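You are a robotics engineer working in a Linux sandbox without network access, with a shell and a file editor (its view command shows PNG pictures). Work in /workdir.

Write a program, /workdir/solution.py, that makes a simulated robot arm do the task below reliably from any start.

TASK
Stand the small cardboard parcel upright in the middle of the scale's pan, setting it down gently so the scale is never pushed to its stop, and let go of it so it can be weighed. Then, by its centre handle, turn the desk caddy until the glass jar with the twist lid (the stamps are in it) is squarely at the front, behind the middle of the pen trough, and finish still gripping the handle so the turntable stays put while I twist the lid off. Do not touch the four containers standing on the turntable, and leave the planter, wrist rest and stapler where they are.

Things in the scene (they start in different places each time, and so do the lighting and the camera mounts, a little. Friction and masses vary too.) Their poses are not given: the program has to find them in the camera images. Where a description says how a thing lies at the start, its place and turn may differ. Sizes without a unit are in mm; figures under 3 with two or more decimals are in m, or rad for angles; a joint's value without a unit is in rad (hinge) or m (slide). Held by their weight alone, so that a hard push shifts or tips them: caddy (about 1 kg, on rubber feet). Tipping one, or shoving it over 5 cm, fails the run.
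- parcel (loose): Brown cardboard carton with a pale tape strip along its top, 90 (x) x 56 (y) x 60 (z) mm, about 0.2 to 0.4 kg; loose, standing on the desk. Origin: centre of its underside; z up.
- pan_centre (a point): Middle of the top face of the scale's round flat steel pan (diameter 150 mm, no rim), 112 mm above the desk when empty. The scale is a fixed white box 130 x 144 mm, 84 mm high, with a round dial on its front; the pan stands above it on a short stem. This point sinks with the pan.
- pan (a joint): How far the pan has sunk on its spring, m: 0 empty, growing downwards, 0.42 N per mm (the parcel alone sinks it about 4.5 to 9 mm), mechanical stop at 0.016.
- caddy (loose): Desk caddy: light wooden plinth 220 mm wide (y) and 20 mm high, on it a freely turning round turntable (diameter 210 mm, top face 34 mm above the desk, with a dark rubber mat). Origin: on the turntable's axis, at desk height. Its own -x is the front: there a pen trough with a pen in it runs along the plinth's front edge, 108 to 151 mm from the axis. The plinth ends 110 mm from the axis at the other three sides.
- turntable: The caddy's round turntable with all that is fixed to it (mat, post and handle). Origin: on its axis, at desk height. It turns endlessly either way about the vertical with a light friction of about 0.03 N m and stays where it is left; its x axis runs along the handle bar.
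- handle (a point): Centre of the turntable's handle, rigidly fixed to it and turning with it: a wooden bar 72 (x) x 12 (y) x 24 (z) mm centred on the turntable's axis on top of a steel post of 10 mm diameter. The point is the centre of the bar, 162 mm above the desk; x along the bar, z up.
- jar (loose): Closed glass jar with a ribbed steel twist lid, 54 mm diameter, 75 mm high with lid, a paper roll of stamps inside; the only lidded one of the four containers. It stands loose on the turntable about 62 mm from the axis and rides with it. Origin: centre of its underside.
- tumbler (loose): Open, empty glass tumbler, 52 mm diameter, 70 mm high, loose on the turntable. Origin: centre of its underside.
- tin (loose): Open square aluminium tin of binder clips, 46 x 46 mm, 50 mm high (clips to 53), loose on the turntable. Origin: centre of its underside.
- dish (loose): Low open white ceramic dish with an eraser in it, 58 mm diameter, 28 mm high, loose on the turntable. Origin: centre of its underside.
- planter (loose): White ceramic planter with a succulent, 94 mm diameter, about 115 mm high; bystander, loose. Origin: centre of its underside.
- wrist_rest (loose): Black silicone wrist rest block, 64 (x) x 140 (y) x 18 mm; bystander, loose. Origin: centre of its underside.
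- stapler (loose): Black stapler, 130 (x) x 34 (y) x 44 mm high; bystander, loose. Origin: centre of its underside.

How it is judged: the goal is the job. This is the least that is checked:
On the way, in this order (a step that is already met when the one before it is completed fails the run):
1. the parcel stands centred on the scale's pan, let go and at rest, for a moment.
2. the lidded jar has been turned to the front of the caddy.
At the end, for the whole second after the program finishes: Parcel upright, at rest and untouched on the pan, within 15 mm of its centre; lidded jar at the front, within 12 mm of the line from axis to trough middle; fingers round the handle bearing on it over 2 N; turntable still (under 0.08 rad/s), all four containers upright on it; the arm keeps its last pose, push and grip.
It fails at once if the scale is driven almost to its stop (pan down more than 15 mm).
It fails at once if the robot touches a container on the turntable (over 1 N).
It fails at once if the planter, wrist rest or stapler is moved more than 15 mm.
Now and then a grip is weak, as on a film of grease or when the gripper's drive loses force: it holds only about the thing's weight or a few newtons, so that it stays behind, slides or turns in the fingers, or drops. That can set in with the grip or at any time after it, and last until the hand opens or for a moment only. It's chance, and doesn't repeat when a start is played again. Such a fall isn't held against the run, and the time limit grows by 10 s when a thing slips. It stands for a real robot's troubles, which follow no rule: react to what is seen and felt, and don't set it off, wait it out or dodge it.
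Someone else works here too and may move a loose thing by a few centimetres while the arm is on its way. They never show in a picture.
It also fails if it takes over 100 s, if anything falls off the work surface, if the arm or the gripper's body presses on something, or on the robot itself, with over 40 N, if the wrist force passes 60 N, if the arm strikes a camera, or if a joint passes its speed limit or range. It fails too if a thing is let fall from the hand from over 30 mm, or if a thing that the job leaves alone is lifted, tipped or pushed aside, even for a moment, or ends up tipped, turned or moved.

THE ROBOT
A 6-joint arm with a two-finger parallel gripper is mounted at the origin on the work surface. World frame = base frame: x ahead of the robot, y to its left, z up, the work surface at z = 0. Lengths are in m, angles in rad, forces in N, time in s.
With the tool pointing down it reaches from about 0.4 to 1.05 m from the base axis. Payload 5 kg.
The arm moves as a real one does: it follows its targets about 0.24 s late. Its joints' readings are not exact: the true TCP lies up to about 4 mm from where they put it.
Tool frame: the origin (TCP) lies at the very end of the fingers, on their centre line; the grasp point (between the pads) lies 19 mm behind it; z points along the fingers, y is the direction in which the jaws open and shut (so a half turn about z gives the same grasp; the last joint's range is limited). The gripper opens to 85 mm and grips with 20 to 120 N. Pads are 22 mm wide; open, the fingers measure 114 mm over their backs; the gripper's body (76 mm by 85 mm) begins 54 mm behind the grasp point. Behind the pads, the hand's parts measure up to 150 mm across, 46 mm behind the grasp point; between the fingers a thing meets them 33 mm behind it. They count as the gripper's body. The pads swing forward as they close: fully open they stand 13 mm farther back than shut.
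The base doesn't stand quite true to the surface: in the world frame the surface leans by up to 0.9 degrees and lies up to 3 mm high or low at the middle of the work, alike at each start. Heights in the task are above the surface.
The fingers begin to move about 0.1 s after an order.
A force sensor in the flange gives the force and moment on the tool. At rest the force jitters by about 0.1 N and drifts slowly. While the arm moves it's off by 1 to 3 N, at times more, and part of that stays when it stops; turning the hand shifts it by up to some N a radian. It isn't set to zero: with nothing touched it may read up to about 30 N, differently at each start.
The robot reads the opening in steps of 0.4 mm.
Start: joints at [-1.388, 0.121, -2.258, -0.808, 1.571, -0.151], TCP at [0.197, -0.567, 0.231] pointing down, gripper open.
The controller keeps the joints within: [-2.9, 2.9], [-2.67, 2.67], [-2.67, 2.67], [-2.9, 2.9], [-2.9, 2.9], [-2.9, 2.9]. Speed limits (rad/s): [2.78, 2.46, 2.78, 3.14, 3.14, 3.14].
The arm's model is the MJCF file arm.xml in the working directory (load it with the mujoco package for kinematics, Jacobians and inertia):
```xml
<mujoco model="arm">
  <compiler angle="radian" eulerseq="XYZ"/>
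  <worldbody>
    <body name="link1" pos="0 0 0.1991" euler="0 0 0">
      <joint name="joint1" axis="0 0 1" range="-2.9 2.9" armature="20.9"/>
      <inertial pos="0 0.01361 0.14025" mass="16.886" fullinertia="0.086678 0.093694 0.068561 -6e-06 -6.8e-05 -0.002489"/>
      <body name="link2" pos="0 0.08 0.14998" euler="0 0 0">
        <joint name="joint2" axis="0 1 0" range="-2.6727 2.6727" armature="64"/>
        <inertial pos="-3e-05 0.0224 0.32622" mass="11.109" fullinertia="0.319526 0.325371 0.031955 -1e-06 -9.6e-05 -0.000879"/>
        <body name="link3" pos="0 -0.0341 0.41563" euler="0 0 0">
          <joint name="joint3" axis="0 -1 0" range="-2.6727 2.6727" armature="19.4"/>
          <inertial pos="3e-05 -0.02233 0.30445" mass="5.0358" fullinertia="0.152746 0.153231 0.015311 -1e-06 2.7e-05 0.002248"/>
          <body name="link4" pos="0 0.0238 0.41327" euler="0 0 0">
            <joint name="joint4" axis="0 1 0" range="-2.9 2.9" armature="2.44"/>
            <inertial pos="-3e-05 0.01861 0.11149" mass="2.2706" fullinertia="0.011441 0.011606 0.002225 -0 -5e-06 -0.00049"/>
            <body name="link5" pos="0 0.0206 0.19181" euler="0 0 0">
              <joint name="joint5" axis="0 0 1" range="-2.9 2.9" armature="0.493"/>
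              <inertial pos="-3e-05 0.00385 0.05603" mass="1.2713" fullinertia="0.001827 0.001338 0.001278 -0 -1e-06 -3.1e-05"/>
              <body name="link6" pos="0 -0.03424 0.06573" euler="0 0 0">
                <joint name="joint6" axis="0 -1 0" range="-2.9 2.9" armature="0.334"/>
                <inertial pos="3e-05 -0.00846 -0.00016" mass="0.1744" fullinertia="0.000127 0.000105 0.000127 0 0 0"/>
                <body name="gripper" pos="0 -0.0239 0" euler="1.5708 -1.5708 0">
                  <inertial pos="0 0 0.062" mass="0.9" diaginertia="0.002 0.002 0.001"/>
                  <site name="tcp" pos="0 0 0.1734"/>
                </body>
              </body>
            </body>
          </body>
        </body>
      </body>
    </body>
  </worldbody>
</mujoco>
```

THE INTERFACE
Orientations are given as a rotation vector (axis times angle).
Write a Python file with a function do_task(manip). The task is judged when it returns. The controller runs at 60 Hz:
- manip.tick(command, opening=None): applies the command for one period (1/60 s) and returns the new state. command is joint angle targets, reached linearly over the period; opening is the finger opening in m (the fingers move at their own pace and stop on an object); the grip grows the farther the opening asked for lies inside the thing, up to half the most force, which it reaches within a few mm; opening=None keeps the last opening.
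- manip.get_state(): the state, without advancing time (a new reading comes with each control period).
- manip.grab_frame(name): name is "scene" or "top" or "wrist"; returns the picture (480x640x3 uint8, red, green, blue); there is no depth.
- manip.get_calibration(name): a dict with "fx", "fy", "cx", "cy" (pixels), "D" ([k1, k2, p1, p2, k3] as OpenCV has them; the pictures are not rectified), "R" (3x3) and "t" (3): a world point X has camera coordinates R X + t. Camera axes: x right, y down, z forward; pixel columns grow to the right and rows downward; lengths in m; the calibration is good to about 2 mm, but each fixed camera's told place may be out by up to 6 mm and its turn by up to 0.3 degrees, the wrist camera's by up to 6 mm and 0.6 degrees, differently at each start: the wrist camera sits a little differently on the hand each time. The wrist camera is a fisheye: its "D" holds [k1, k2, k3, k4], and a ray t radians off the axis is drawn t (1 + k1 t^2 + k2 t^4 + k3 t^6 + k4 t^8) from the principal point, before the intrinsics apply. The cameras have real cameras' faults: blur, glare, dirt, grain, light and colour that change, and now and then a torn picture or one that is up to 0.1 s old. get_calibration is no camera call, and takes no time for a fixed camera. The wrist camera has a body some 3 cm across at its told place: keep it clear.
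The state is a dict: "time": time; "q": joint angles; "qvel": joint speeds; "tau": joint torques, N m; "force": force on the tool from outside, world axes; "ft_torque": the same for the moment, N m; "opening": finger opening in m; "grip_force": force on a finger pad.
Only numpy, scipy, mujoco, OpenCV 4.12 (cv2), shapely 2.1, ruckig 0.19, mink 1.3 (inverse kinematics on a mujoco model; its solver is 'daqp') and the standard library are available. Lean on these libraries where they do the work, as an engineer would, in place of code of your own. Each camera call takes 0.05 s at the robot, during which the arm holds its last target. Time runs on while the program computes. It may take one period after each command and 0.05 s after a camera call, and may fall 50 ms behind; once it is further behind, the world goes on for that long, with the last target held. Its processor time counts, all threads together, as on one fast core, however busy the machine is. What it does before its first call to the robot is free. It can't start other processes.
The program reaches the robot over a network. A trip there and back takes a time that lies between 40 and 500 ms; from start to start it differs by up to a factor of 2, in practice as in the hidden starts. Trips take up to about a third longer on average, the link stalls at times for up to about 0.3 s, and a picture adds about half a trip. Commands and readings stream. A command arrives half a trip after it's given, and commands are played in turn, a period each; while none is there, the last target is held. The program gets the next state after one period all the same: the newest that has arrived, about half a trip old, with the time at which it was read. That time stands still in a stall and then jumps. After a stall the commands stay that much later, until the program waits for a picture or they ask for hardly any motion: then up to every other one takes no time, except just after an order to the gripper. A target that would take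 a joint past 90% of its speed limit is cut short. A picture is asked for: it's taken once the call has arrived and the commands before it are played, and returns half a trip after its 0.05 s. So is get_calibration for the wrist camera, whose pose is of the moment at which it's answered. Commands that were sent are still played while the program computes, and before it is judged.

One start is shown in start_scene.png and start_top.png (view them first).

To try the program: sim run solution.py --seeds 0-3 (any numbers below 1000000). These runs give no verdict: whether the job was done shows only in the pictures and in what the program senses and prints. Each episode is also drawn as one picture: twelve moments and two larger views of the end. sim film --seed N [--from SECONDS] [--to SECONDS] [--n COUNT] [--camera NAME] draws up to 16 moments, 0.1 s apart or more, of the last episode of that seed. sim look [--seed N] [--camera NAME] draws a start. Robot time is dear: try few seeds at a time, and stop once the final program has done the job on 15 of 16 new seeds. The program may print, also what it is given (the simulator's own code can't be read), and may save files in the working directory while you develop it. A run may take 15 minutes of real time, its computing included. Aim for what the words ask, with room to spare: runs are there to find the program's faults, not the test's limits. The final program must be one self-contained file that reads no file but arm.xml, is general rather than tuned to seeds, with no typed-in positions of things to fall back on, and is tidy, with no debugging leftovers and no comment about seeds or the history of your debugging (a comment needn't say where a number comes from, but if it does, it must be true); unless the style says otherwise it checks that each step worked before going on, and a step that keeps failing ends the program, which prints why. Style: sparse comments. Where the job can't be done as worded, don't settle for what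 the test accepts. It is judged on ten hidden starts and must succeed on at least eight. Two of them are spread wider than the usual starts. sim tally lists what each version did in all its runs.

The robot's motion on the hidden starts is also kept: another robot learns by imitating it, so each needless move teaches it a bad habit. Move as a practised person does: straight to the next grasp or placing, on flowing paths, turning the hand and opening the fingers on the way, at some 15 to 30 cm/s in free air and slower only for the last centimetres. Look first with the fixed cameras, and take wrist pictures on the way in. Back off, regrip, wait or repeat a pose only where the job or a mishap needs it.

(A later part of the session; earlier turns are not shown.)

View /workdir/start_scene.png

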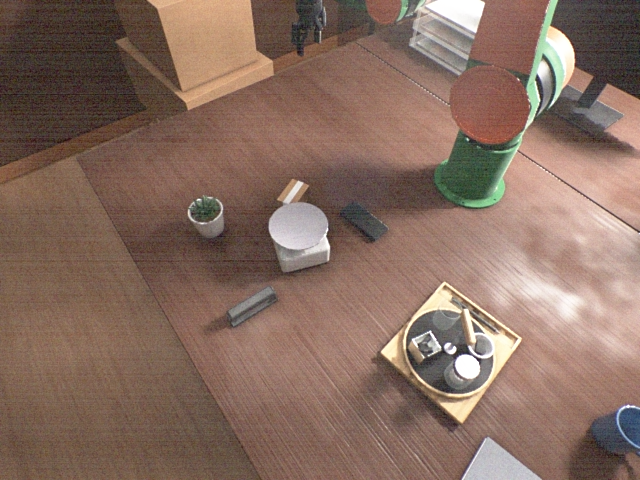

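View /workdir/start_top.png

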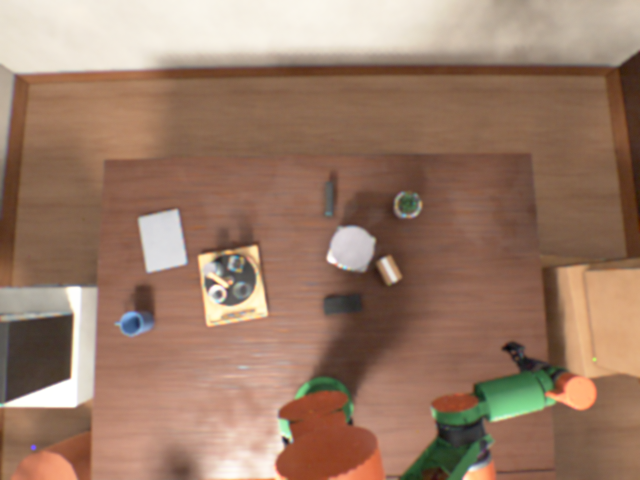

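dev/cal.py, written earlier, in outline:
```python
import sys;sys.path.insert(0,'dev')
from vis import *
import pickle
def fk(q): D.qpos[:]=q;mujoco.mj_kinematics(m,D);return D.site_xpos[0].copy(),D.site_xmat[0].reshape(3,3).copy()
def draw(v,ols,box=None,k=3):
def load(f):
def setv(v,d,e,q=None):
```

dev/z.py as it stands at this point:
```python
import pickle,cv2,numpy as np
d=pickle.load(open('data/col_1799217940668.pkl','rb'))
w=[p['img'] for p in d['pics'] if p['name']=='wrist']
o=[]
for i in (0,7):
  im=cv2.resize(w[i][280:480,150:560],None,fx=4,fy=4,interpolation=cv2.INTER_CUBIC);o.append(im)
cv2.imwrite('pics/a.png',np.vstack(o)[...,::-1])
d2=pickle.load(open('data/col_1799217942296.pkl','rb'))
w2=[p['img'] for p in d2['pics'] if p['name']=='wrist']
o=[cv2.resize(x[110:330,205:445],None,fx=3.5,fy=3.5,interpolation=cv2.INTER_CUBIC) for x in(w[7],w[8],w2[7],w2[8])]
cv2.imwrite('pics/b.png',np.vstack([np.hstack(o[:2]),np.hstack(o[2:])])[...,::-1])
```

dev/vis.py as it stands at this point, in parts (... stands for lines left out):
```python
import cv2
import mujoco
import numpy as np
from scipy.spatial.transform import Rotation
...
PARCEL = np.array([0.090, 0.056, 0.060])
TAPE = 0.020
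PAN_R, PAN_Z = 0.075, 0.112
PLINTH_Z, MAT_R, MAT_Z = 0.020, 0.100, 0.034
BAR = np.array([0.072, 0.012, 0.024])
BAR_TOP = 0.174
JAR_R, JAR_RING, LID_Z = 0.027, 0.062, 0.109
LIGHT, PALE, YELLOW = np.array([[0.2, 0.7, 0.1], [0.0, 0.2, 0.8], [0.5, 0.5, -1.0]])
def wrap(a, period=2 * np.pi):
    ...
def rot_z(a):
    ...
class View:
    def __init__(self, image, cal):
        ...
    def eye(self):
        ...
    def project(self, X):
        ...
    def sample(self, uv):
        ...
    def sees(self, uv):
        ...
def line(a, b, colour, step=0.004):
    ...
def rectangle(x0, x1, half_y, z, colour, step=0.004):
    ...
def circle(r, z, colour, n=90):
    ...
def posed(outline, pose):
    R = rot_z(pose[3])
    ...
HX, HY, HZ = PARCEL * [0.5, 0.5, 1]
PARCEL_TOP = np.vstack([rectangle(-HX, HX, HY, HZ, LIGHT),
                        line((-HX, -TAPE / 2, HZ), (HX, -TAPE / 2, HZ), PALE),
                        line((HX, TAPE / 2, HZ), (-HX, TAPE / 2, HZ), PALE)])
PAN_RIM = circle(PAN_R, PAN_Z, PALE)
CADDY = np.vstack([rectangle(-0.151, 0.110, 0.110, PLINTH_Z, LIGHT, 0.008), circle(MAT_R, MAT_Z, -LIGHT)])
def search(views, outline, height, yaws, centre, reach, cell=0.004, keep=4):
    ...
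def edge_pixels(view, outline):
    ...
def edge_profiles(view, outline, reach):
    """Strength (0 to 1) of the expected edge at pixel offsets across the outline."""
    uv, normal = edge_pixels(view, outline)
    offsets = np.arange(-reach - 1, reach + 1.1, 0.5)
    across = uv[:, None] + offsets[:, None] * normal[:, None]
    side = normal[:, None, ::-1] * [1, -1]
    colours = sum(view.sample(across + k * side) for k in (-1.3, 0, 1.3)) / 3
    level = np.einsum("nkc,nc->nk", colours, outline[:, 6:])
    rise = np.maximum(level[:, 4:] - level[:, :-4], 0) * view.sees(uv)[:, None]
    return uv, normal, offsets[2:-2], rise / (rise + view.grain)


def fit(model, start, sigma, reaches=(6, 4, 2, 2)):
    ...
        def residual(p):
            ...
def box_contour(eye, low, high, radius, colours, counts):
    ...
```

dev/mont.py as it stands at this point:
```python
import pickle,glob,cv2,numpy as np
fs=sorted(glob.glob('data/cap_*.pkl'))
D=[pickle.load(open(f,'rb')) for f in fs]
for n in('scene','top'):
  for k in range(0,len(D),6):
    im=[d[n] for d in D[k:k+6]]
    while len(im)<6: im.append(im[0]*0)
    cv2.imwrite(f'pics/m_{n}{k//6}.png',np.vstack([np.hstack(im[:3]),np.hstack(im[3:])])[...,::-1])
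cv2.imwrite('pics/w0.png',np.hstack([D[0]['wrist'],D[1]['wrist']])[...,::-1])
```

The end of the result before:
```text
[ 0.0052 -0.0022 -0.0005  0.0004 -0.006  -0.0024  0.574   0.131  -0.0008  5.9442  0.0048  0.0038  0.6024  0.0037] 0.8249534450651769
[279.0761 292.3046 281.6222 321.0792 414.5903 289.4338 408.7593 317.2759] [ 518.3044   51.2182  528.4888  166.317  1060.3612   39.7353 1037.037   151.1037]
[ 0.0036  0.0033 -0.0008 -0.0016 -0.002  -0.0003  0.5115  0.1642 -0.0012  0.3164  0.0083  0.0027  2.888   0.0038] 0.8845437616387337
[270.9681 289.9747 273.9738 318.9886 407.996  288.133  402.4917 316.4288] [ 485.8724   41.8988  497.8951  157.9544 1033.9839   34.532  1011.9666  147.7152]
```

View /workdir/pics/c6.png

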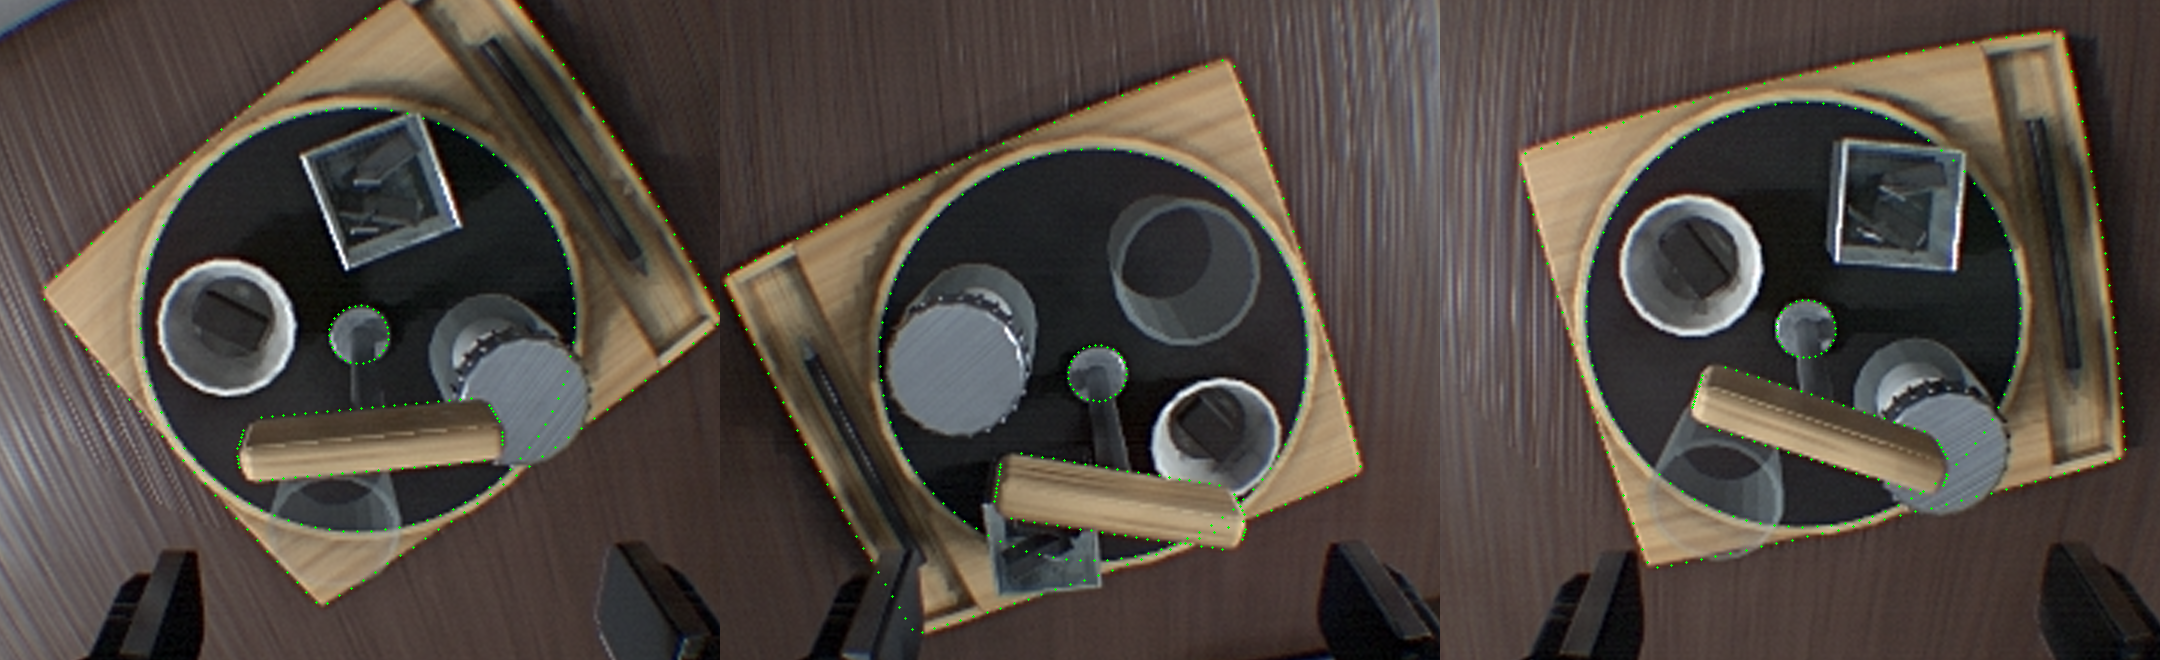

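```bash
cd /workdir; cat > dev/fing.py <<'E'
from cal import *
from scipy.optimize import least_squares
import glob
d=load('data/col_1799217940668.pkl');v=View(d['w'][0]['img'],d['cal']['wrist'][0])
setv(v,d,np.array([0.005,-0.002,-0.0005,0,-0.0056,-0.0022]))
S=[(82,610,185,278,13.5,13.5),(295,255,348,246,7,7),(386,205,417,115,7,7),(474,65,516,65,10,10),(519,72,527,160,9,-9),(526,182,511,275,-11,-11),(550,297,665,390,17.5,17.5),(728,355,800,352,30,30),(958,342,1020,342,30,30),
(1112,372,1141,308,17.5,17.5),(1123,287,1053,167,-11,-11),(1049,143,1069,58,-9,9),(1075,49,1110,48,10,10),(1288,205,1328,207,7,7),(1417,218,1568,462,13.5,13.5),(1218,426,1249,342,17.5,17.5),(1333,502,1224,441,22,22)]
def back(u,x):
    r=least_squares(lambda p:v.project(np.array([x,*p]))-u,[0,-.05]);return np.array([x,*r.x])
T=[]
for s in S:
    a,b=[np.array(s[i:i+2])/4+[150,280]-.5 for i in(0,2)];xa,xb=np.array(s[4:])/1000
    n=(b-a)[::-1]*[1,-1];n/=np.linalg.norm(n)
    for it in range(3):
        ol=line(back(a,xa),back(b,xb),LIGHT,.0007);uv,nn,off,st=edge_profiles(v,ol,2)
        g=st/(1-st);g=np.maximum(g-g.max(1,keepdims=True)*.6,0)+1e-9;o=(g*off).sum(1)/g.sum(1)
        c=np.polyfit(np.linspace(0,1,len(o)),o,1);a=a+n*c[1];b=b+n*c.sum()
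    T.append(np.round(np.r_[back(a,xa),back(b,xb)]*1000,1).tolist())
print(T)
HAND=np.vstack([line(np.array(t[:3])/1000,np.array(t[3:])/1000,LIGHT,.0015) for t in T]);print(len(HAND))
out=[]
for f in sorted(glob.glob('data/col_*')):
  d=load(f)
  for i in (0,1,5,6,7,8):
    if i>=len(d['w']): continue
    v=View(d['w'][i]['img'],d['cal']['wrist'][0])
    G=np.stack(np.meshgrid(*[np.arange(-.006,.0061,.002)]*3),-1).reshape(-1,3)
    sc=[edge_profiles(setv(v,d,np.r_[g,0,0,0]),HAND[::3],2)[3].max(1).sum() for g in G]
    x,s=fit(lambda x:[(setv(v,d,x),HAND)],np.r_[G[np.argmax(sc)],0,0,0],[.004]*3+[.005]*3,(4,3,2,2))
    print(f[-10:],i,x,s)
    if i==0: out.append(draw(setv(v,d,x),[HAND],(140,270,560,480)))
cv2.imwrite('pics/a.png',np.vstack(out))
E
python dev/fing.py
```

View /workdir/pics/a.png

```text
[[13.5, -67.1, -113.9, 13.5, -72.7, -70.8], [7.0, -64.8, -57.5, 7.0, -58.7, -54.8], [7.0, -55.9, -46.6, 7.0, -55.9, -25.7], [10.0, -49.0, -15.7, 10.0, -42.6, -15.5], [9.0, -42.0, -16.0, -9.0, -42.3, -14.1], [-11.0, -42.3, -17.4, -11.0, -42.4, -39.4], [17.5, -31.2, -71.9, 17.5, -20.3, -84.4], [30.0, -15.6, -91.3, 30.0, -10.3, -91.5], [30.0, 1.9, -91.6, 30.0, 6.9, -92.2], [17.5, 20.3, -86.8, 17.5, 26.7, -79.3], [-11.0, 45.2, -48.4, -11.0, 45.2, -17.3], [-9.0, 45.3, -14.4, 9.0, 45.4, -16.9], [10.0, 45.0, -14.3, 10.0, 51.4, -14.4], [7.0, 63.4, -55.9, 7.0, 69.6, -57.9], [13.5, 74.1, -71.1, 13.5, 68.8, -114.1], [17.5, 29.2, -97.0, 17.5, 37.2, -87.9], [22.0, 33.2, -109.2, 22.0, 25.6, -100.2]]
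181
889941.pkl 0 [ 0.0067  0.0002 -0.0031  0.0009  0.0022  0.0045] 0.8674033149171271
889941.pkl 1 [ 0.007  -0.0001 -0.0034 -0.0004  0.0008  0.0019] 0.7900552486187845
940668.pkl 0 [ 0.005  -0.0018 -0.0005  0.0001 -0.0038 -0.0021] 0.850828729281768
940668.pkl 1 [ 0.0052 -0.0017 -0.0009 -0.0005 -0.0022  0.0001] 0.850828729281768
940668.pkl 5 [ 0.0052 -0.0018 -0.0009 -0.0012 -0.0026 -0.0001] 0.8453038674033149
940668.pkl 6 [ 0.0052 -0.0017 -0.001  -0.0007 -0.0019  0.0007] 0.8342541436464088
940668.pkl 7 [ 0.0057 -0.0019 -0.0011 -0.0003 -0.0039 -0.0027] 0.6906077348066298
940668.pkl 8 [ 0.005  -0.0017 -0.0009 -0.0016 -0.0029 -0.0016] 0.8287292817679558
942296.pkl 0 [ 0.0044  0.0044 -0.0015  0.0005 -0.0027 -0.0022] 0.856353591160221
942296.pkl 1 [ 0.0043  0.0046 -0.0019 -0.0008 -0.0008 -0.0016] 0.8342541436464088
942296.pkl 5 [ 0.0044  0.0047 -0.0019 -0.0007 -0.0007 -0.0017] 0.850828729281768
942296.pkl 6 [ 0.0045  0.0046 -0.0019 -0.0003 -0.0014 -0.002 ] 0.850828729281768
942296.pkl 7 [ 0.0046  0.0047 -0.0019 -0.0006 -0.0006  0.0001] 0.8232044198895028
942296.pkl 8 [ 0.0046  0.0044 -0.0018  0.0001 -0.0022 -0.003 ] 0.8342541436464088
```

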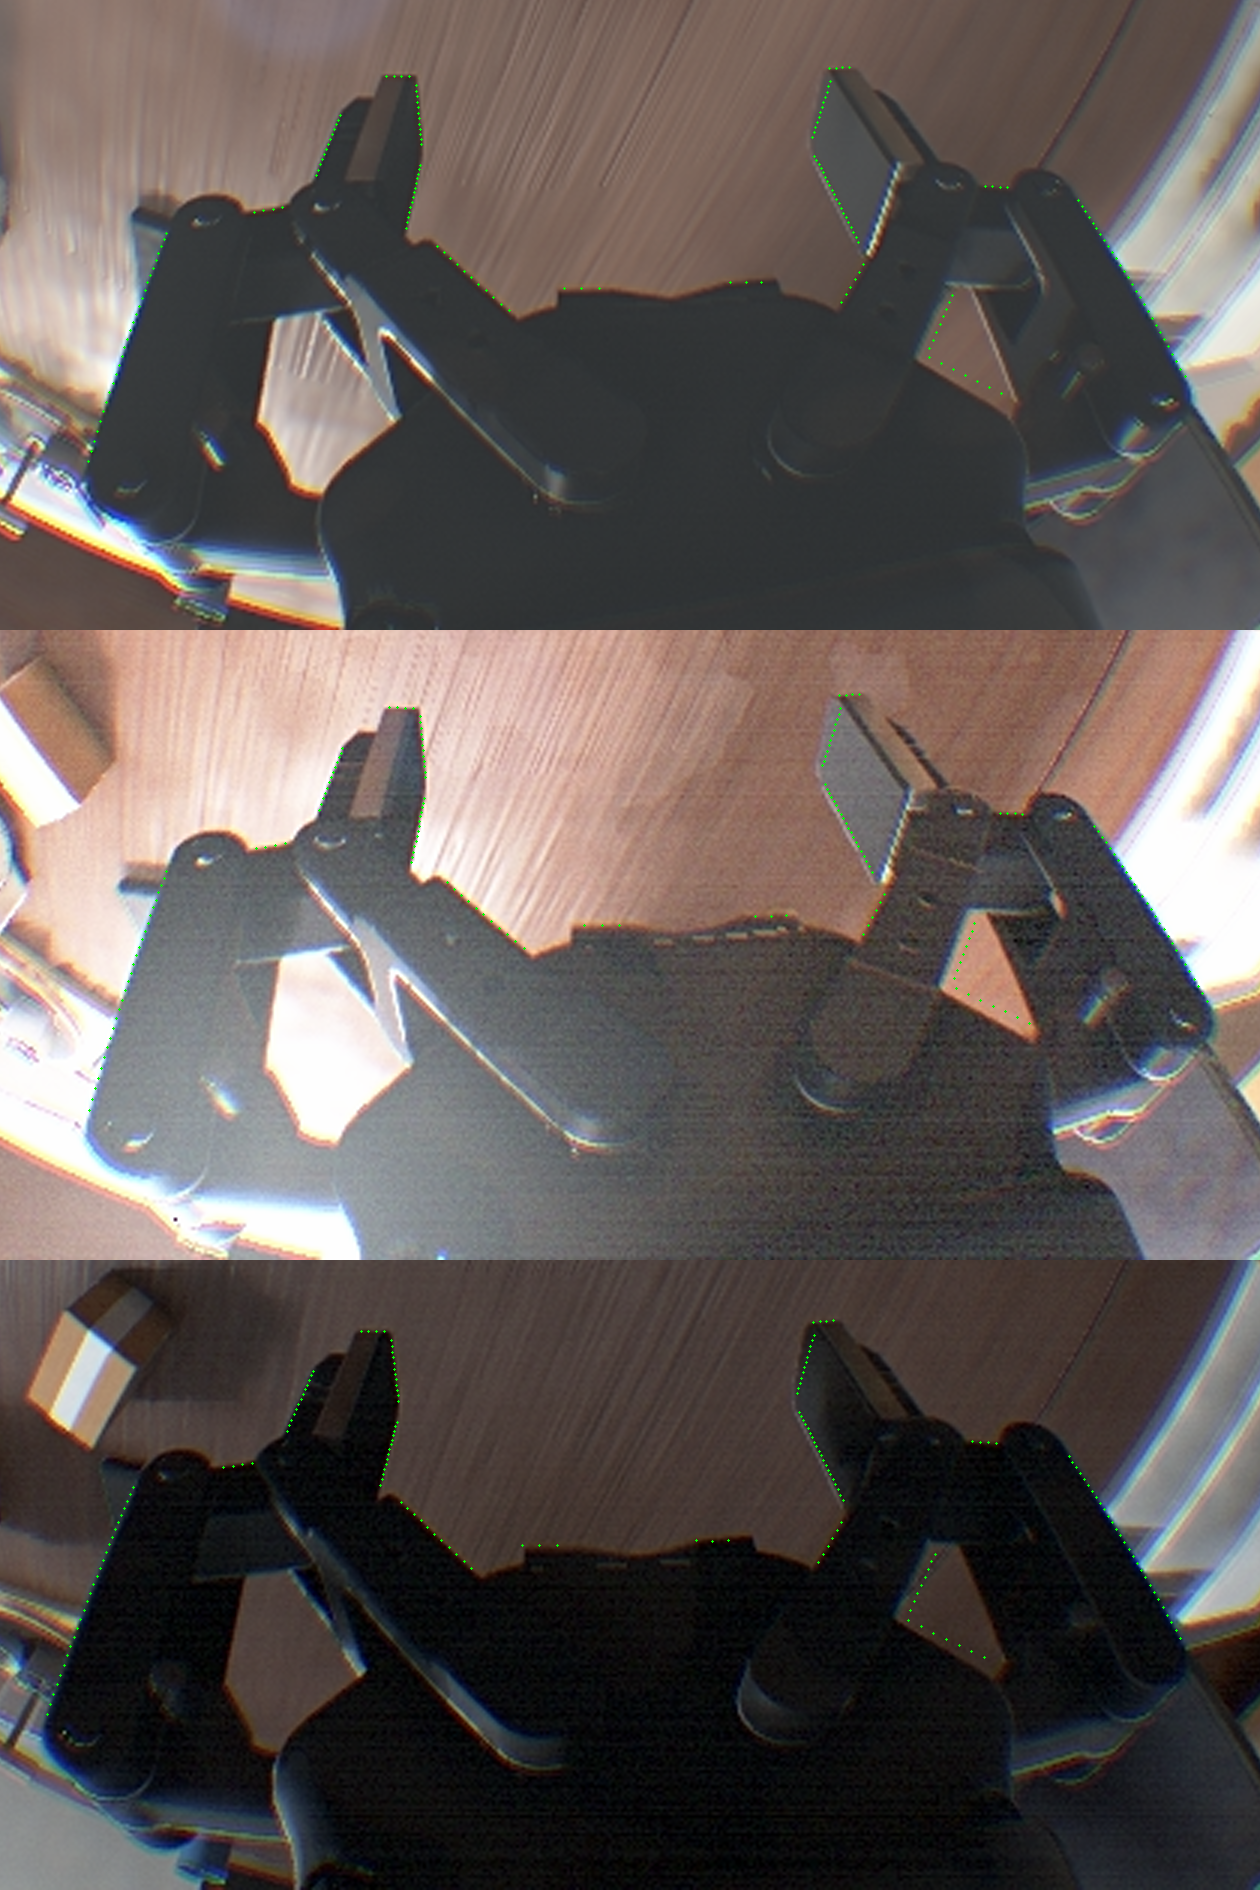

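```bash
cd /workdir; cat > solution.py <<'E'
"""Weigh the parcel, then turn the caddy until the lidded jar is at the front and hold it there."""
import cv2
import mujoco
import numpy as np
from scipy.spatial.transform import Rotation

cv2.setNumThreads(1)

DT = 1 / 60
OPEN = 0.085
WRIST_RANGE = 2.85
DESK_CENTRE, DESK_REACH = (0.60, -0.05), (0.35, 0.70)

HX, HY, HZ = 0.045, 0.028, 0.060
TAPE = 0.0095
GRASP_Z = 0.021
PAN_R, PAN_Z, PAN_SPRING = 0.075, 0.112, 420.0
BAR_LOW, BAR_HIGH = (-0.036, -0.006, 0.150), (0.036, 0.006, 0.174)
LID_R, LID_Z, JAR_RING = 0.027, 0.109, 0.062

LIGHT, PALE, YELLOW = np.array([[0.2, 0.7, 0.1], [0.0, 0.2, 0.8], [0.5, 0.5, -1.0]])

# Straight stretches of the open hand's contour in the wrist picture: end points in the tool frame, mm.
HAND_EDGES = [
    (13.5, -67.9, -113.9, 13.5, -73.5, -70.8), (7, -65.6, -57.5, 7, -59.5, -54.8),
    (7, -56.7, -46.6, 7, -56.7, -25.7), (10, -49.8, -15.7, 10, -43.4, -15.5),
    (9, -42.8, -16.0, -9, -43.1, -14.1), (-11, -43.1, -17.4, -11, -43.2, -39.4),
    (17.5, -32.0, -71.9, 17.5, -21.1, -84.4), (17.5, 19.8, -86.8, 17.5, 26.2, -79.3),
    (-11, 43.4, -48.4, -11, 43.4, -17.3), (-9, 43.4, -14.4, 9, 43.4, -16.9),
    (10, 44.2, -14.8, 10, 50.6, -14.9), (7, 62.6, -55.9, 7, 68.8, -57.9),
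    (13.5, 73.3, -71.1, 13.5, 68.0, -114.1)]


class Failure(Exception):
    pass


def wrap(a, period=2 * np.pi):
    return (a + period / 2) % period - period / 2


def turned(yaw, pitch=0.0):
    c, s, cp, sp = np.cos(yaw), np.sin(yaw), np.cos(pitch), np.sin(pitch)
    return np.array([[c * cp, -s, c * sp], [s * cp, c, s * sp], [-sp, 0, cp]])


def grid(*axes):
    return np.stack(np.meshgrid(*axes), -1).reshape(-1, len(axes))


# ---------------------------------------------------------------- pictures

class View:
    def __init__(self, image, cal):
        self.image = image.astype(np.float32)
        self.f, self.c = np.array([[cal["fx"], cal["fy"]], [cal["cx"], cal["cy"]]])
        self.D, self.R, self.t = (np.array(cal[k], float) for k in "DRt")
        self.blocked = np.zeros(image.shape[:2], np.uint8)
        green = self.image[100:380:2, 100:540:2, 1]
        self.grain = 8 + 2 * np.median(np.abs(np.diff(green, axis=0)))

    def place(self, R, eye):
        self.R, self.t = R, -R @ eye
        return self

    @property
    def eye(self):
        return -self.R.T @ self.t

    def project(self, X):
        p = X @ self.R.T + self.t
        x, y, z = p[..., 0], p[..., 1], p[..., 2]
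        if len(self.D) == 4:
            r = np.hypot(x, y) + 1e-9
            a = np.minimum(np.arctan2(r, z), 1.8)
            s = a * np.polyval([*self.D[::-1], 1], a * a) / r
            x, y = x * s, y * s
        else:
            k1, k2, p1, p2, k3 = self.D
            x, y = x / z, y / z
            r2 = np.minimum(x * x + y * y, 1.5)
            s = 1 + r2 * (k1 + r2 * (k2 + r2 * k3))
            x, y = (x * s + 2 * p1 * x * y + p2 * (r2 + 2 * x * x),
                    y * s + 2 * p2 * x * y + p1 * (r2 + 2 * y * y))
        return np.stack([x, y], -1) * self.f + self.c

    def sample(self, uv):
        return cv2.remap(self.image, uv.astype(np.float32), None, cv2.INTER_LINEAR,
                         borderMode=cv2.BORDER_REPLICATE)

    def sees(self, uv):
        h, w = self.blocked.shape
        u, v = np.rint(uv[..., 0]).astype(int), np.rint(uv[..., 1]).astype(int)
        inside = (u > 2) & (u < w - 3) & (v > 2) & (v < h - 3)
        return inside & (self.blocked[v.clip(0, h - 1), u.clip(0, w - 1)] == 0)

    def block(self, points):
        hull = cv2.convexHull(np.rint(self.project(points)).astype(np.int32))
        cv2.fillConvexPoly(self.blocked, hull, 1)
        cv2.polylines(self.blocked, [hull], True, 1, 3)


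# An outline has one row per edge point: position, tangent, and the colour that rises towards its left.
def line(a, b, colour, count):
    a, b = np.array(a, float), np.array(b, float)
    rows = np.empty((count, 9))
    rows[:, :3] = a + np.outer((np.arange(count) + 0.5) / count, b - a)
    rows[:, 3:6], rows[:, 6:] = (b - a) / np.linalg.norm(b - a), colour
    return rows


def rectangle(x0, x1, half_y, z, colour, counts):
    c = [(x0, -half_y, z), (x1, -half_y, z), (x1, half_y, z), (x0, half_y, z)]
    return np.vstack([line(c[i], c[(i + 1) % 4], colour, counts[i % 2]) for i in range(4)])


def circle(r, z, colour, count):
    a = np.arange(count) * 2 * np.pi / count
    return np.column_stack([r * np.cos(a), r * np.sin(a), np.full(count, z), -np.sin(a), np.cos(a),
                            np.zeros(count), np.tile(colour, (count, 1))])


def box_contour(eye, low, high, radius, counts):
    """The contour of a wood-coloured box with rounded edges, as seen from eye."""
    low, high = np.array(low) + radius, np.array(high) - radius
    rows = []
    for axis, count in enumerate(counts):
        u, v = (axis + 1) % 3, (axis + 2) % 3
        for su, sv in ((1, 1), (1, -1), (-1, 1), (-1, -1)):
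            a = low.copy()
            a[u], a[v] = (high if su > 0 else low)[u], (high if sv > 0 else low)[v]
            sight = eye - a
            if (su * sight[u] > 0) != (sv * sight[v] > 0):
                sense = sv * np.sign(sight[u])
                a[[u, v]] += sense * radius * np.array([-sight[v], sight[u]]) / np.hypot(sight[u], sight[v])
                b = a.copy()
                b[axis] = high[axis]
                rows += [line(*((a, b) if sense > 0 else (b, a)), colour, count) for colour in (LIGHT, YELLOW)]
    return np.vstack(rows)


def tape(a, b, count):
    side = np.array([0, TAPE, 0])
    return np.vstack([line(a - side, b - side, PALE, count), line(b + side, a + side, PALE, count)])


def posed(outline, pose):
    """Pose is (x, y, z, yaw) or (x, y, z, yaw, pitch)."""
    R = turned(*pose[3:])
    return np.hstack([outline[:, :3] @ R.T + pose[:3], outline[:, 3:6] @ R.T, outline[:, 6:]])


def local_eye(view, pose):
    return (view.eye - pose[:3]) @ turned(*pose[3:])


HAND = np.vstack([line(a, b, LIGHT, int(np.linalg.norm(b - a) / 0.0015))
                  for a, b in np.reshape(HAND_EDGES, (-1, 2, 3)) / 1000])
PARCEL_TOP = np.vstack([rectangle(-HX, HX, HY, HZ, LIGHT, (22, 14)), tape((-HX, 0, HZ), (HX, 0, HZ), 22)])
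PAN_RIM = circle(PAN_R, PAN_Z, PALE, 120)
CADDY = np.vstack([rectangle(-0.151, 0.110, 0.110, 0.019, LIGHT, (32, 28)), circle(0.099, 0.034, -LIGHT, 90)])
LID_RIM = circle(LID_R, LID_Z, PALE, 36)


def parcel_outline(view, pose):
    eye = local_eye(view, pose)
    rows = [box_contour(eye, (-HX, -HY, 0), (HX, HY, HZ), 0.0005, (14, 14, 6)), tape((-HX, 0, HZ), (HX, 0, HZ), 20)]
    if eye[0] > HX + 0.01:
        rows += [tape((HX, 0, HZ), (HX, 0, 0.01), 6), line((HX, -HY, HZ), (HX, HY, HZ), LIGHT, 14)]
    if eye[0] < -HX - 0.01:
        rows += [tape((-HX, 0, 0.01), (-HX, 0, HZ), 6), line((-HX, HY, HZ), (-HX, -HY, HZ), LIGHT, 14)]
    return np.vstack(rows)


def bar_outline(view, pose):
    return box_contour(local_eye(view, pose), BAR_LOW, BAR_HIGH, 0.0037, (18, 5, 5))


def search(views, outline, height, yaws, centre, reach, cell):
    """The best (x, y, 0, yaw) of a flat outline, by correlation in pictures rectified to its height."""
    half = int(np.linalg.norm(outline[:, :2], axis=1).max() / cell) + 2
    axes = [c + cell * np.arange(-int(r / cell) - half, int(r / cell) + half + 1) for c, r in zip(centre, reach)]
    x, y = np.meshgrid(*axes, indexing="ij")
    colours, which = np.unique(outline[:, 6:], axis=0, return_inverse=True)
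    fields = []
    for view in views:
        uv = view.project(np.stack([x, y, np.full_like(x, height)], -1))
        flat, seen = cv2.GaussianBlur(view.sample(uv), (0, 0), 1.0), view.sees(uv)
        slopes = np.array([np.gradient(flat @ colour) for colour in colours])
        size = np.linalg.norm(slopes, axis=1, keepdims=True)
        slopes *= seen / (size + 3 * np.median(size, axis=(2, 3), keepdims=True) + 1)
        fields.append(slopes.reshape(-1, *x.shape).astype(np.float32))
    scores = np.zeros((len(yaws), x.shape[0] - 2 * half, x.shape[1] - 2 * half))
    for k, yaw in enumerate(yaws):
        edge = posed(outline, [0, 0, 0, yaw])
        cells = np.rint(edge[:, :2] / cell).astype(int) + half
        kernels = np.zeros((2 * len(colours), 2 * half + 1, 2 * half + 1), np.float32)
        np.add.at(kernels, (2 * which, *cells.T), -edge[:, 4])
        np.add.at(kernels, (2 * which + 1, *cells.T), edge[:, 3])
        for field in fields:
            score = sum(cv2.matchTemplate(f, kernel, cv2.TM_CCORR) for f, kernel in zip(field, kernels))
            scores[k] += 0.7 * cv2.dilate(score, np.ones((3, 3))) + 0.3 * score
    k, i, j = np.unravel_index(scores.argmax(), scores.shape)
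    return np.array([axes[0][i + half], axes[1][j + half], 0, yaws[k]]), scores.max() / len(outline) / len(views)


def edge_profiles(view, outline, reach):
    """Strength (0 to 1) of the expected edge at pixel offsets across the outline."""
    uv = view.project(outline[:, :3])
    along = view.project(outline[:, :3] + 1e-4 * outline[:, 3:6]) - uv
    along /= np.linalg.norm(along, axis=1, keepdims=True) + 1e-12
    normal = along[:, ::-1] * [1, -1]
    offsets = np.arange(-reach - 1, reach + 1.1, 0.5)
    across = uv[:, None] + offsets[:, None] * normal[:, None]
    colours = sum(view.sample(across + k * along[:, None]) for k in (-1.3, 0, 1.3)) / 3
    level = np.einsum("nkc,nc->nk", colours, outline[:, 6:])
    rise = np.maximum(level[:, 4:] - level[:, :-4], 0) * view.sees(uv)[:, None]
    return uv, normal, offsets[2:-2], rise / (rise + view.grain)


def edge_score(view, outline, reach=2):
    return edge_profiles(view, outline, reach)[3].max(1).mean()


def fit(model, start, sigma, reaches=(6, 4, 3, 2, 2)):
    """Fits model(x) -> (view, outline) to the picture's edges; returns x and the share of edge found."""
    start, sigma = np.array(start, float), np.array(sigma, float)
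    x = start.copy()
    for reach in reaches:
        view, outline = model(x)
        uv, normal, offsets, strength = edge_profiles(view, outline, reach + 1)
        peak = (strength[:, 1:-1] >= strength[:, :-2]) & (strength[:, 1:-1] > strength[:, 2:])
        merit = strength[:, 1:-1] * peak * np.exp(-0.5 * (offsets[1:-1] / reach) ** 2)
        i, k = np.arange(len(uv)), merit.argmax(1) + 1
        a, b, c = strength[i, k - 1], strength[i, k], strength[i, k + 1]
        shift = offsets[k] + 0.25 * np.clip((c - a) / (2 * b - a - c + 1e-9), -1, 1)
        weight = b * peak[i, k - 1]
        nudged = (model(x + d) for d in np.diag(sigma * 0.01))
        J = np.column_stack([((v.project(o[:, :3]) - uv) * normal).sum(1) / 0.01 for v, o in nudged])
        step = np.zeros(len(x))
        for _ in range(4):
            w = 0.5 * weight ** 2 / (1 + ((J @ step - shift) / (0.35 * reach)) ** 2) ** 2
            step = np.linalg.solve(J.T @ (w[:, None] * J) + np.eye(len(x)), J.T @ (w * shift) - (x - start) / sigma)
        x = x + step * sigma
    found = (weight > 0.35) & (np.abs(J @ step - shift) < 1.3)
    return x, found.sum() / max(view.sees(uv).sum(), len(uv) / 3)


def fit_pose(view, outline, start, sigma, **options):
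    return fit(lambda pose: (view, posed(outline, pose)), start, sigma, **options)


# ---------------------------------------------------------------- things

def find_parcel(views, centre, reach, floor=0.0):
    pose, score = search(views, PARCEL_TOP, floor + HZ, np.arange(18) * np.pi / 18, centre, reach, 0.004)
    pose[2] = floor
    return pose, score


def fit_parcel(view, start, sigma=(0.01, 0.01, 0.003, 0.1)):
    pose, _ = fit_pose(view, parcel_outline(view, start), start, sigma)
    return fit_pose(view, parcel_outline(view, pose), pose, sigma, reaches=(3, 2))


def fit_held_parcel(view, expected):
    """The parcel's pose in the fingers, allowing for its having slid or swung between the pads."""
    pivot = np.array([0, 0, GRASP_Z + 0.019])
    candidates = []
    for ahead, down, pitch in grid([-0.008, 0, 0.008], np.arange(-0.004, 0.03, 0.004), np.arange(-4, 5) * 0.15):
        shift = pivot + turned(0, pitch) @ (np.array([ahead, 0, -down]) - pivot)
        candidates.append(np.array([*expected[:3] + turned(expected[3]) @ shift, expected[3], pitch]))
    outline = parcel_outline(view, expected)
    candidates.sort(key=lambda pose: -edge_score(view, posed(outline, pose), 3))
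    fits = [fit_parcel(view, pose, (0.004, 0.004, 0.004, 0.01, 0.05)) for pose in [np.append(expected, 0), *candidates[:3]]]
    best = max(fits, key=lambda result: result[1])
    return fits[0] if fits[0][1] > best[1] - 0.05 else best


def lid_scores(view, axis, angles):
    """How much a plain pale disc shows at lid height, for each bearing from the caddy's axis."""
    disc = grid(*[np.linspace(-0.021, 0.021, 9)] * 2, [LID_Z])
    disc = disc[np.hypot(disc[:, 0], disc[:, 1]) < 0.022]
    ring = view.sample(view.project(circle(JAR_RING, 0.034, PALE, 72)[None, :, :3] + axis)) @ PALE
    mat, bright = np.percentile(ring, [15, 90])
    scores = []
    for radius in JAR_RING + np.array([-0.004, 0.004]):
        centres = axis + radius * np.column_stack([np.cos(angles), np.sin(angles), 0 * angles])
        uv = view.project(centres[:, None] + disc)
        level, seen = (view.sample(uv) @ PALE - mat) / (bright - mat + 1), view.sees(uv)
        level = np.sort(np.where(seen, level, np.inf), axis=1)
        count = seen.sum(1)
        low, high = (level[np.arange(len(angles)), (count * share).astype(int)].clip(0, 2) for share in (0.12, 0.88))
        rims = np.vstack([posed(LID_RIM, [*centre, 0]) for centre in centres])
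        uv, _, _, strength = edge_profiles(view, rims, 2)
        rim = strength.max(1).reshape(len(angles), -1).sum(1) / (view.sees(uv).reshape(len(angles), -1).sum(1) + 4)
        scores.append(rim * low.clip(0, 0.6) / 0.6 * low / (high + 0.05) * np.minimum(count / len(disc) * 3, 1))
    return np.max(scores, axis=0)


BEARINGS = np.arange(72) * 2 * np.pi / 72


def survey_caddy(views, centre, reach):
    """The plinth's pose, the bar's yaw, and the lid's scores by bearing from the bar."""
    start, score = search(views, CADDY, 0.027, np.arange(36) * np.pi / 18, centre, reach, 0.007)
    plinths = [fit_pose(view, CADDY, start, (0.01, 0.01, 0.003, 0.1))[0] for view in views]
    yaws = np.arange(36) * np.pi / 36
    bars = [[posed(bar_outline(view, np.append(p[:3], yaw)), np.append(p[:3], yaw)) for yaw in yaws]
            for view, p in zip(views, plinths)]
    k = np.argmax(sum(np.array([edge_score(view, bar) for bar in row]) for view, row in zip(views, bars)))
    lid = 0
    for view, plinth, row in zip(views, plinths, bars):
        view.block(row[k][:, :3])
        lid = lid + lid_scores(view, plinth[:3], yaws[k] + BEARINGS) / len(views)
    return np.mean(plinths, axis=0), yaws[k], lid, score
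E
cat > dev/t2.py <<'E'
import sys;sys.path.insert(0,'.')
from solution import *
import pickle,glob,time
np.set_printoptions(precision=3,suppress=True)
def draw(v,ols,c,r,k=3):
    im=cv2.resize(v.image.astype('u1'),None,fx=k,fy=k,interpolation=cv2.INTER_CUBIC)
    for ol in ols:
        for u in v.project(ol[:,:3]): cv2.circle(im,tuple(np.rint((u+.5)*k-.5).astype(int).tolist()),1,(0,255,0),-1)
    return cv2.getRectSubPix(im,(2*r*k,2*r*k),tuple((v.project(c)*k).tolist()))[...,::-1]
if __name__=='__main__':
  D=[pickle.load(open(f,'rb')) for f in sorted(glob.glob('data/cap_*.pkl'))];out=[]
  for d in D:
    V=[View(d[n],d[n+'_cal']) for n in('scene','top')]
    t=time.time();p,b,lid,s=survey_caddy(V,DESK_CENTRE,DESK_REACH);k=lid.argmax();a=b+BEARINGS[k]
    print(p,'%.2f %.2f lid %.2f next %.2f  turn %.0f  jar-bar %.0f t%.2f'%(b,s,lid.max(),lid[np.abs(wrap(BEARINGS-BEARINGS[k]))>.6].max(),np.degrees(wrap(p[3]+np.pi-a)),np.degrees(BEARINGS[k])%90,time.time()-t))
    h=np.r_[p[:3],b]
    out.append(draw(V[0],[posed(LID_RIM,[*p[:3]+.062*np.array([np.cos(a),np.sin(a),0]),0]),posed(bar_outline(V[0],h),h)],p[:3]+[0,0,.07],62))
  out.append(out[0]*0)
  cv2.imwrite('pics/a.png',np.vstack([np.hstack(out[i:i+5]) for i in(0,5,10)]))
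E
python dev/t2.py
```

View /workdir/pics/a.png

```text
[0.573 0.134 0.001 5.938] 0.61 0.67 lid 0.52 next 0.22  turn -140  jar-bar 85 t0.94
[ 0.511  0.17  -0.001  0.315] 2.97 0.73 lid 0.58 next 0.06  turn 43  jar-bar 75 t0.50
[0.556 0.308 0.    5.996] 0.00 0.69 lid 0.62 next 0.16  turn 144  jar-bar 20 t0.57
[ 0.596  0.181 -0.     5.986] 0.00 0.70 lid 0.42 next 0.14  turn -142  jar-bar 35 t0.47
[0.474 0.262 0.    0.055] 1.92 0.72 lid 0.58 next 0.19  turn 43  jar-bar 30 t0.55
[0.607 0.187 0.001 6.121] 1.75 0.72 lid 0.41 next 0.07  turn -44  jar-bar 25 t0.54
[ 0.621  0.186  0.    -0.076] 1.48 0.65 lid 0.57 next 0.08  turn 136  jar-bar 45 t0.50
[0.577 0.285 0.    0.199] 1.13 0.73 lid 0.62 next 0.19  turn -129  jar-bar 75 t0.50
[0.605 0.217 0.    0.195] 0.79 0.61 lid 0.56 next 0.09  turn -134  jar-bar 10 t0.50
[0.571 0.166 0.    6.09 ] 2.36 0.68 lid 0.62 next 0.16  turn 144  jar-bar 70 t0.47
[ 0.64   0.129 -0.     6.035] 2.88 0.69 lid 0.63 next 0.16  turn 41  jar-bar 50 t0.40
[ 0.532  0.175 -0.001  5.954] 1.92 0.66 lid 0.72 next 0.22  turn -134  jar-bar 5 t0.59
[0.514 0.203 0.001 6.057] 2.36 0.66 lid 0.43 next 0.22  turn -53  jar-bar 85 t0.60
[0.605 0.142 0.001 6.114] 1.83 0.70 lid 0.70 next 0.13  turn 140  jar-bar 15 t0.64
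```

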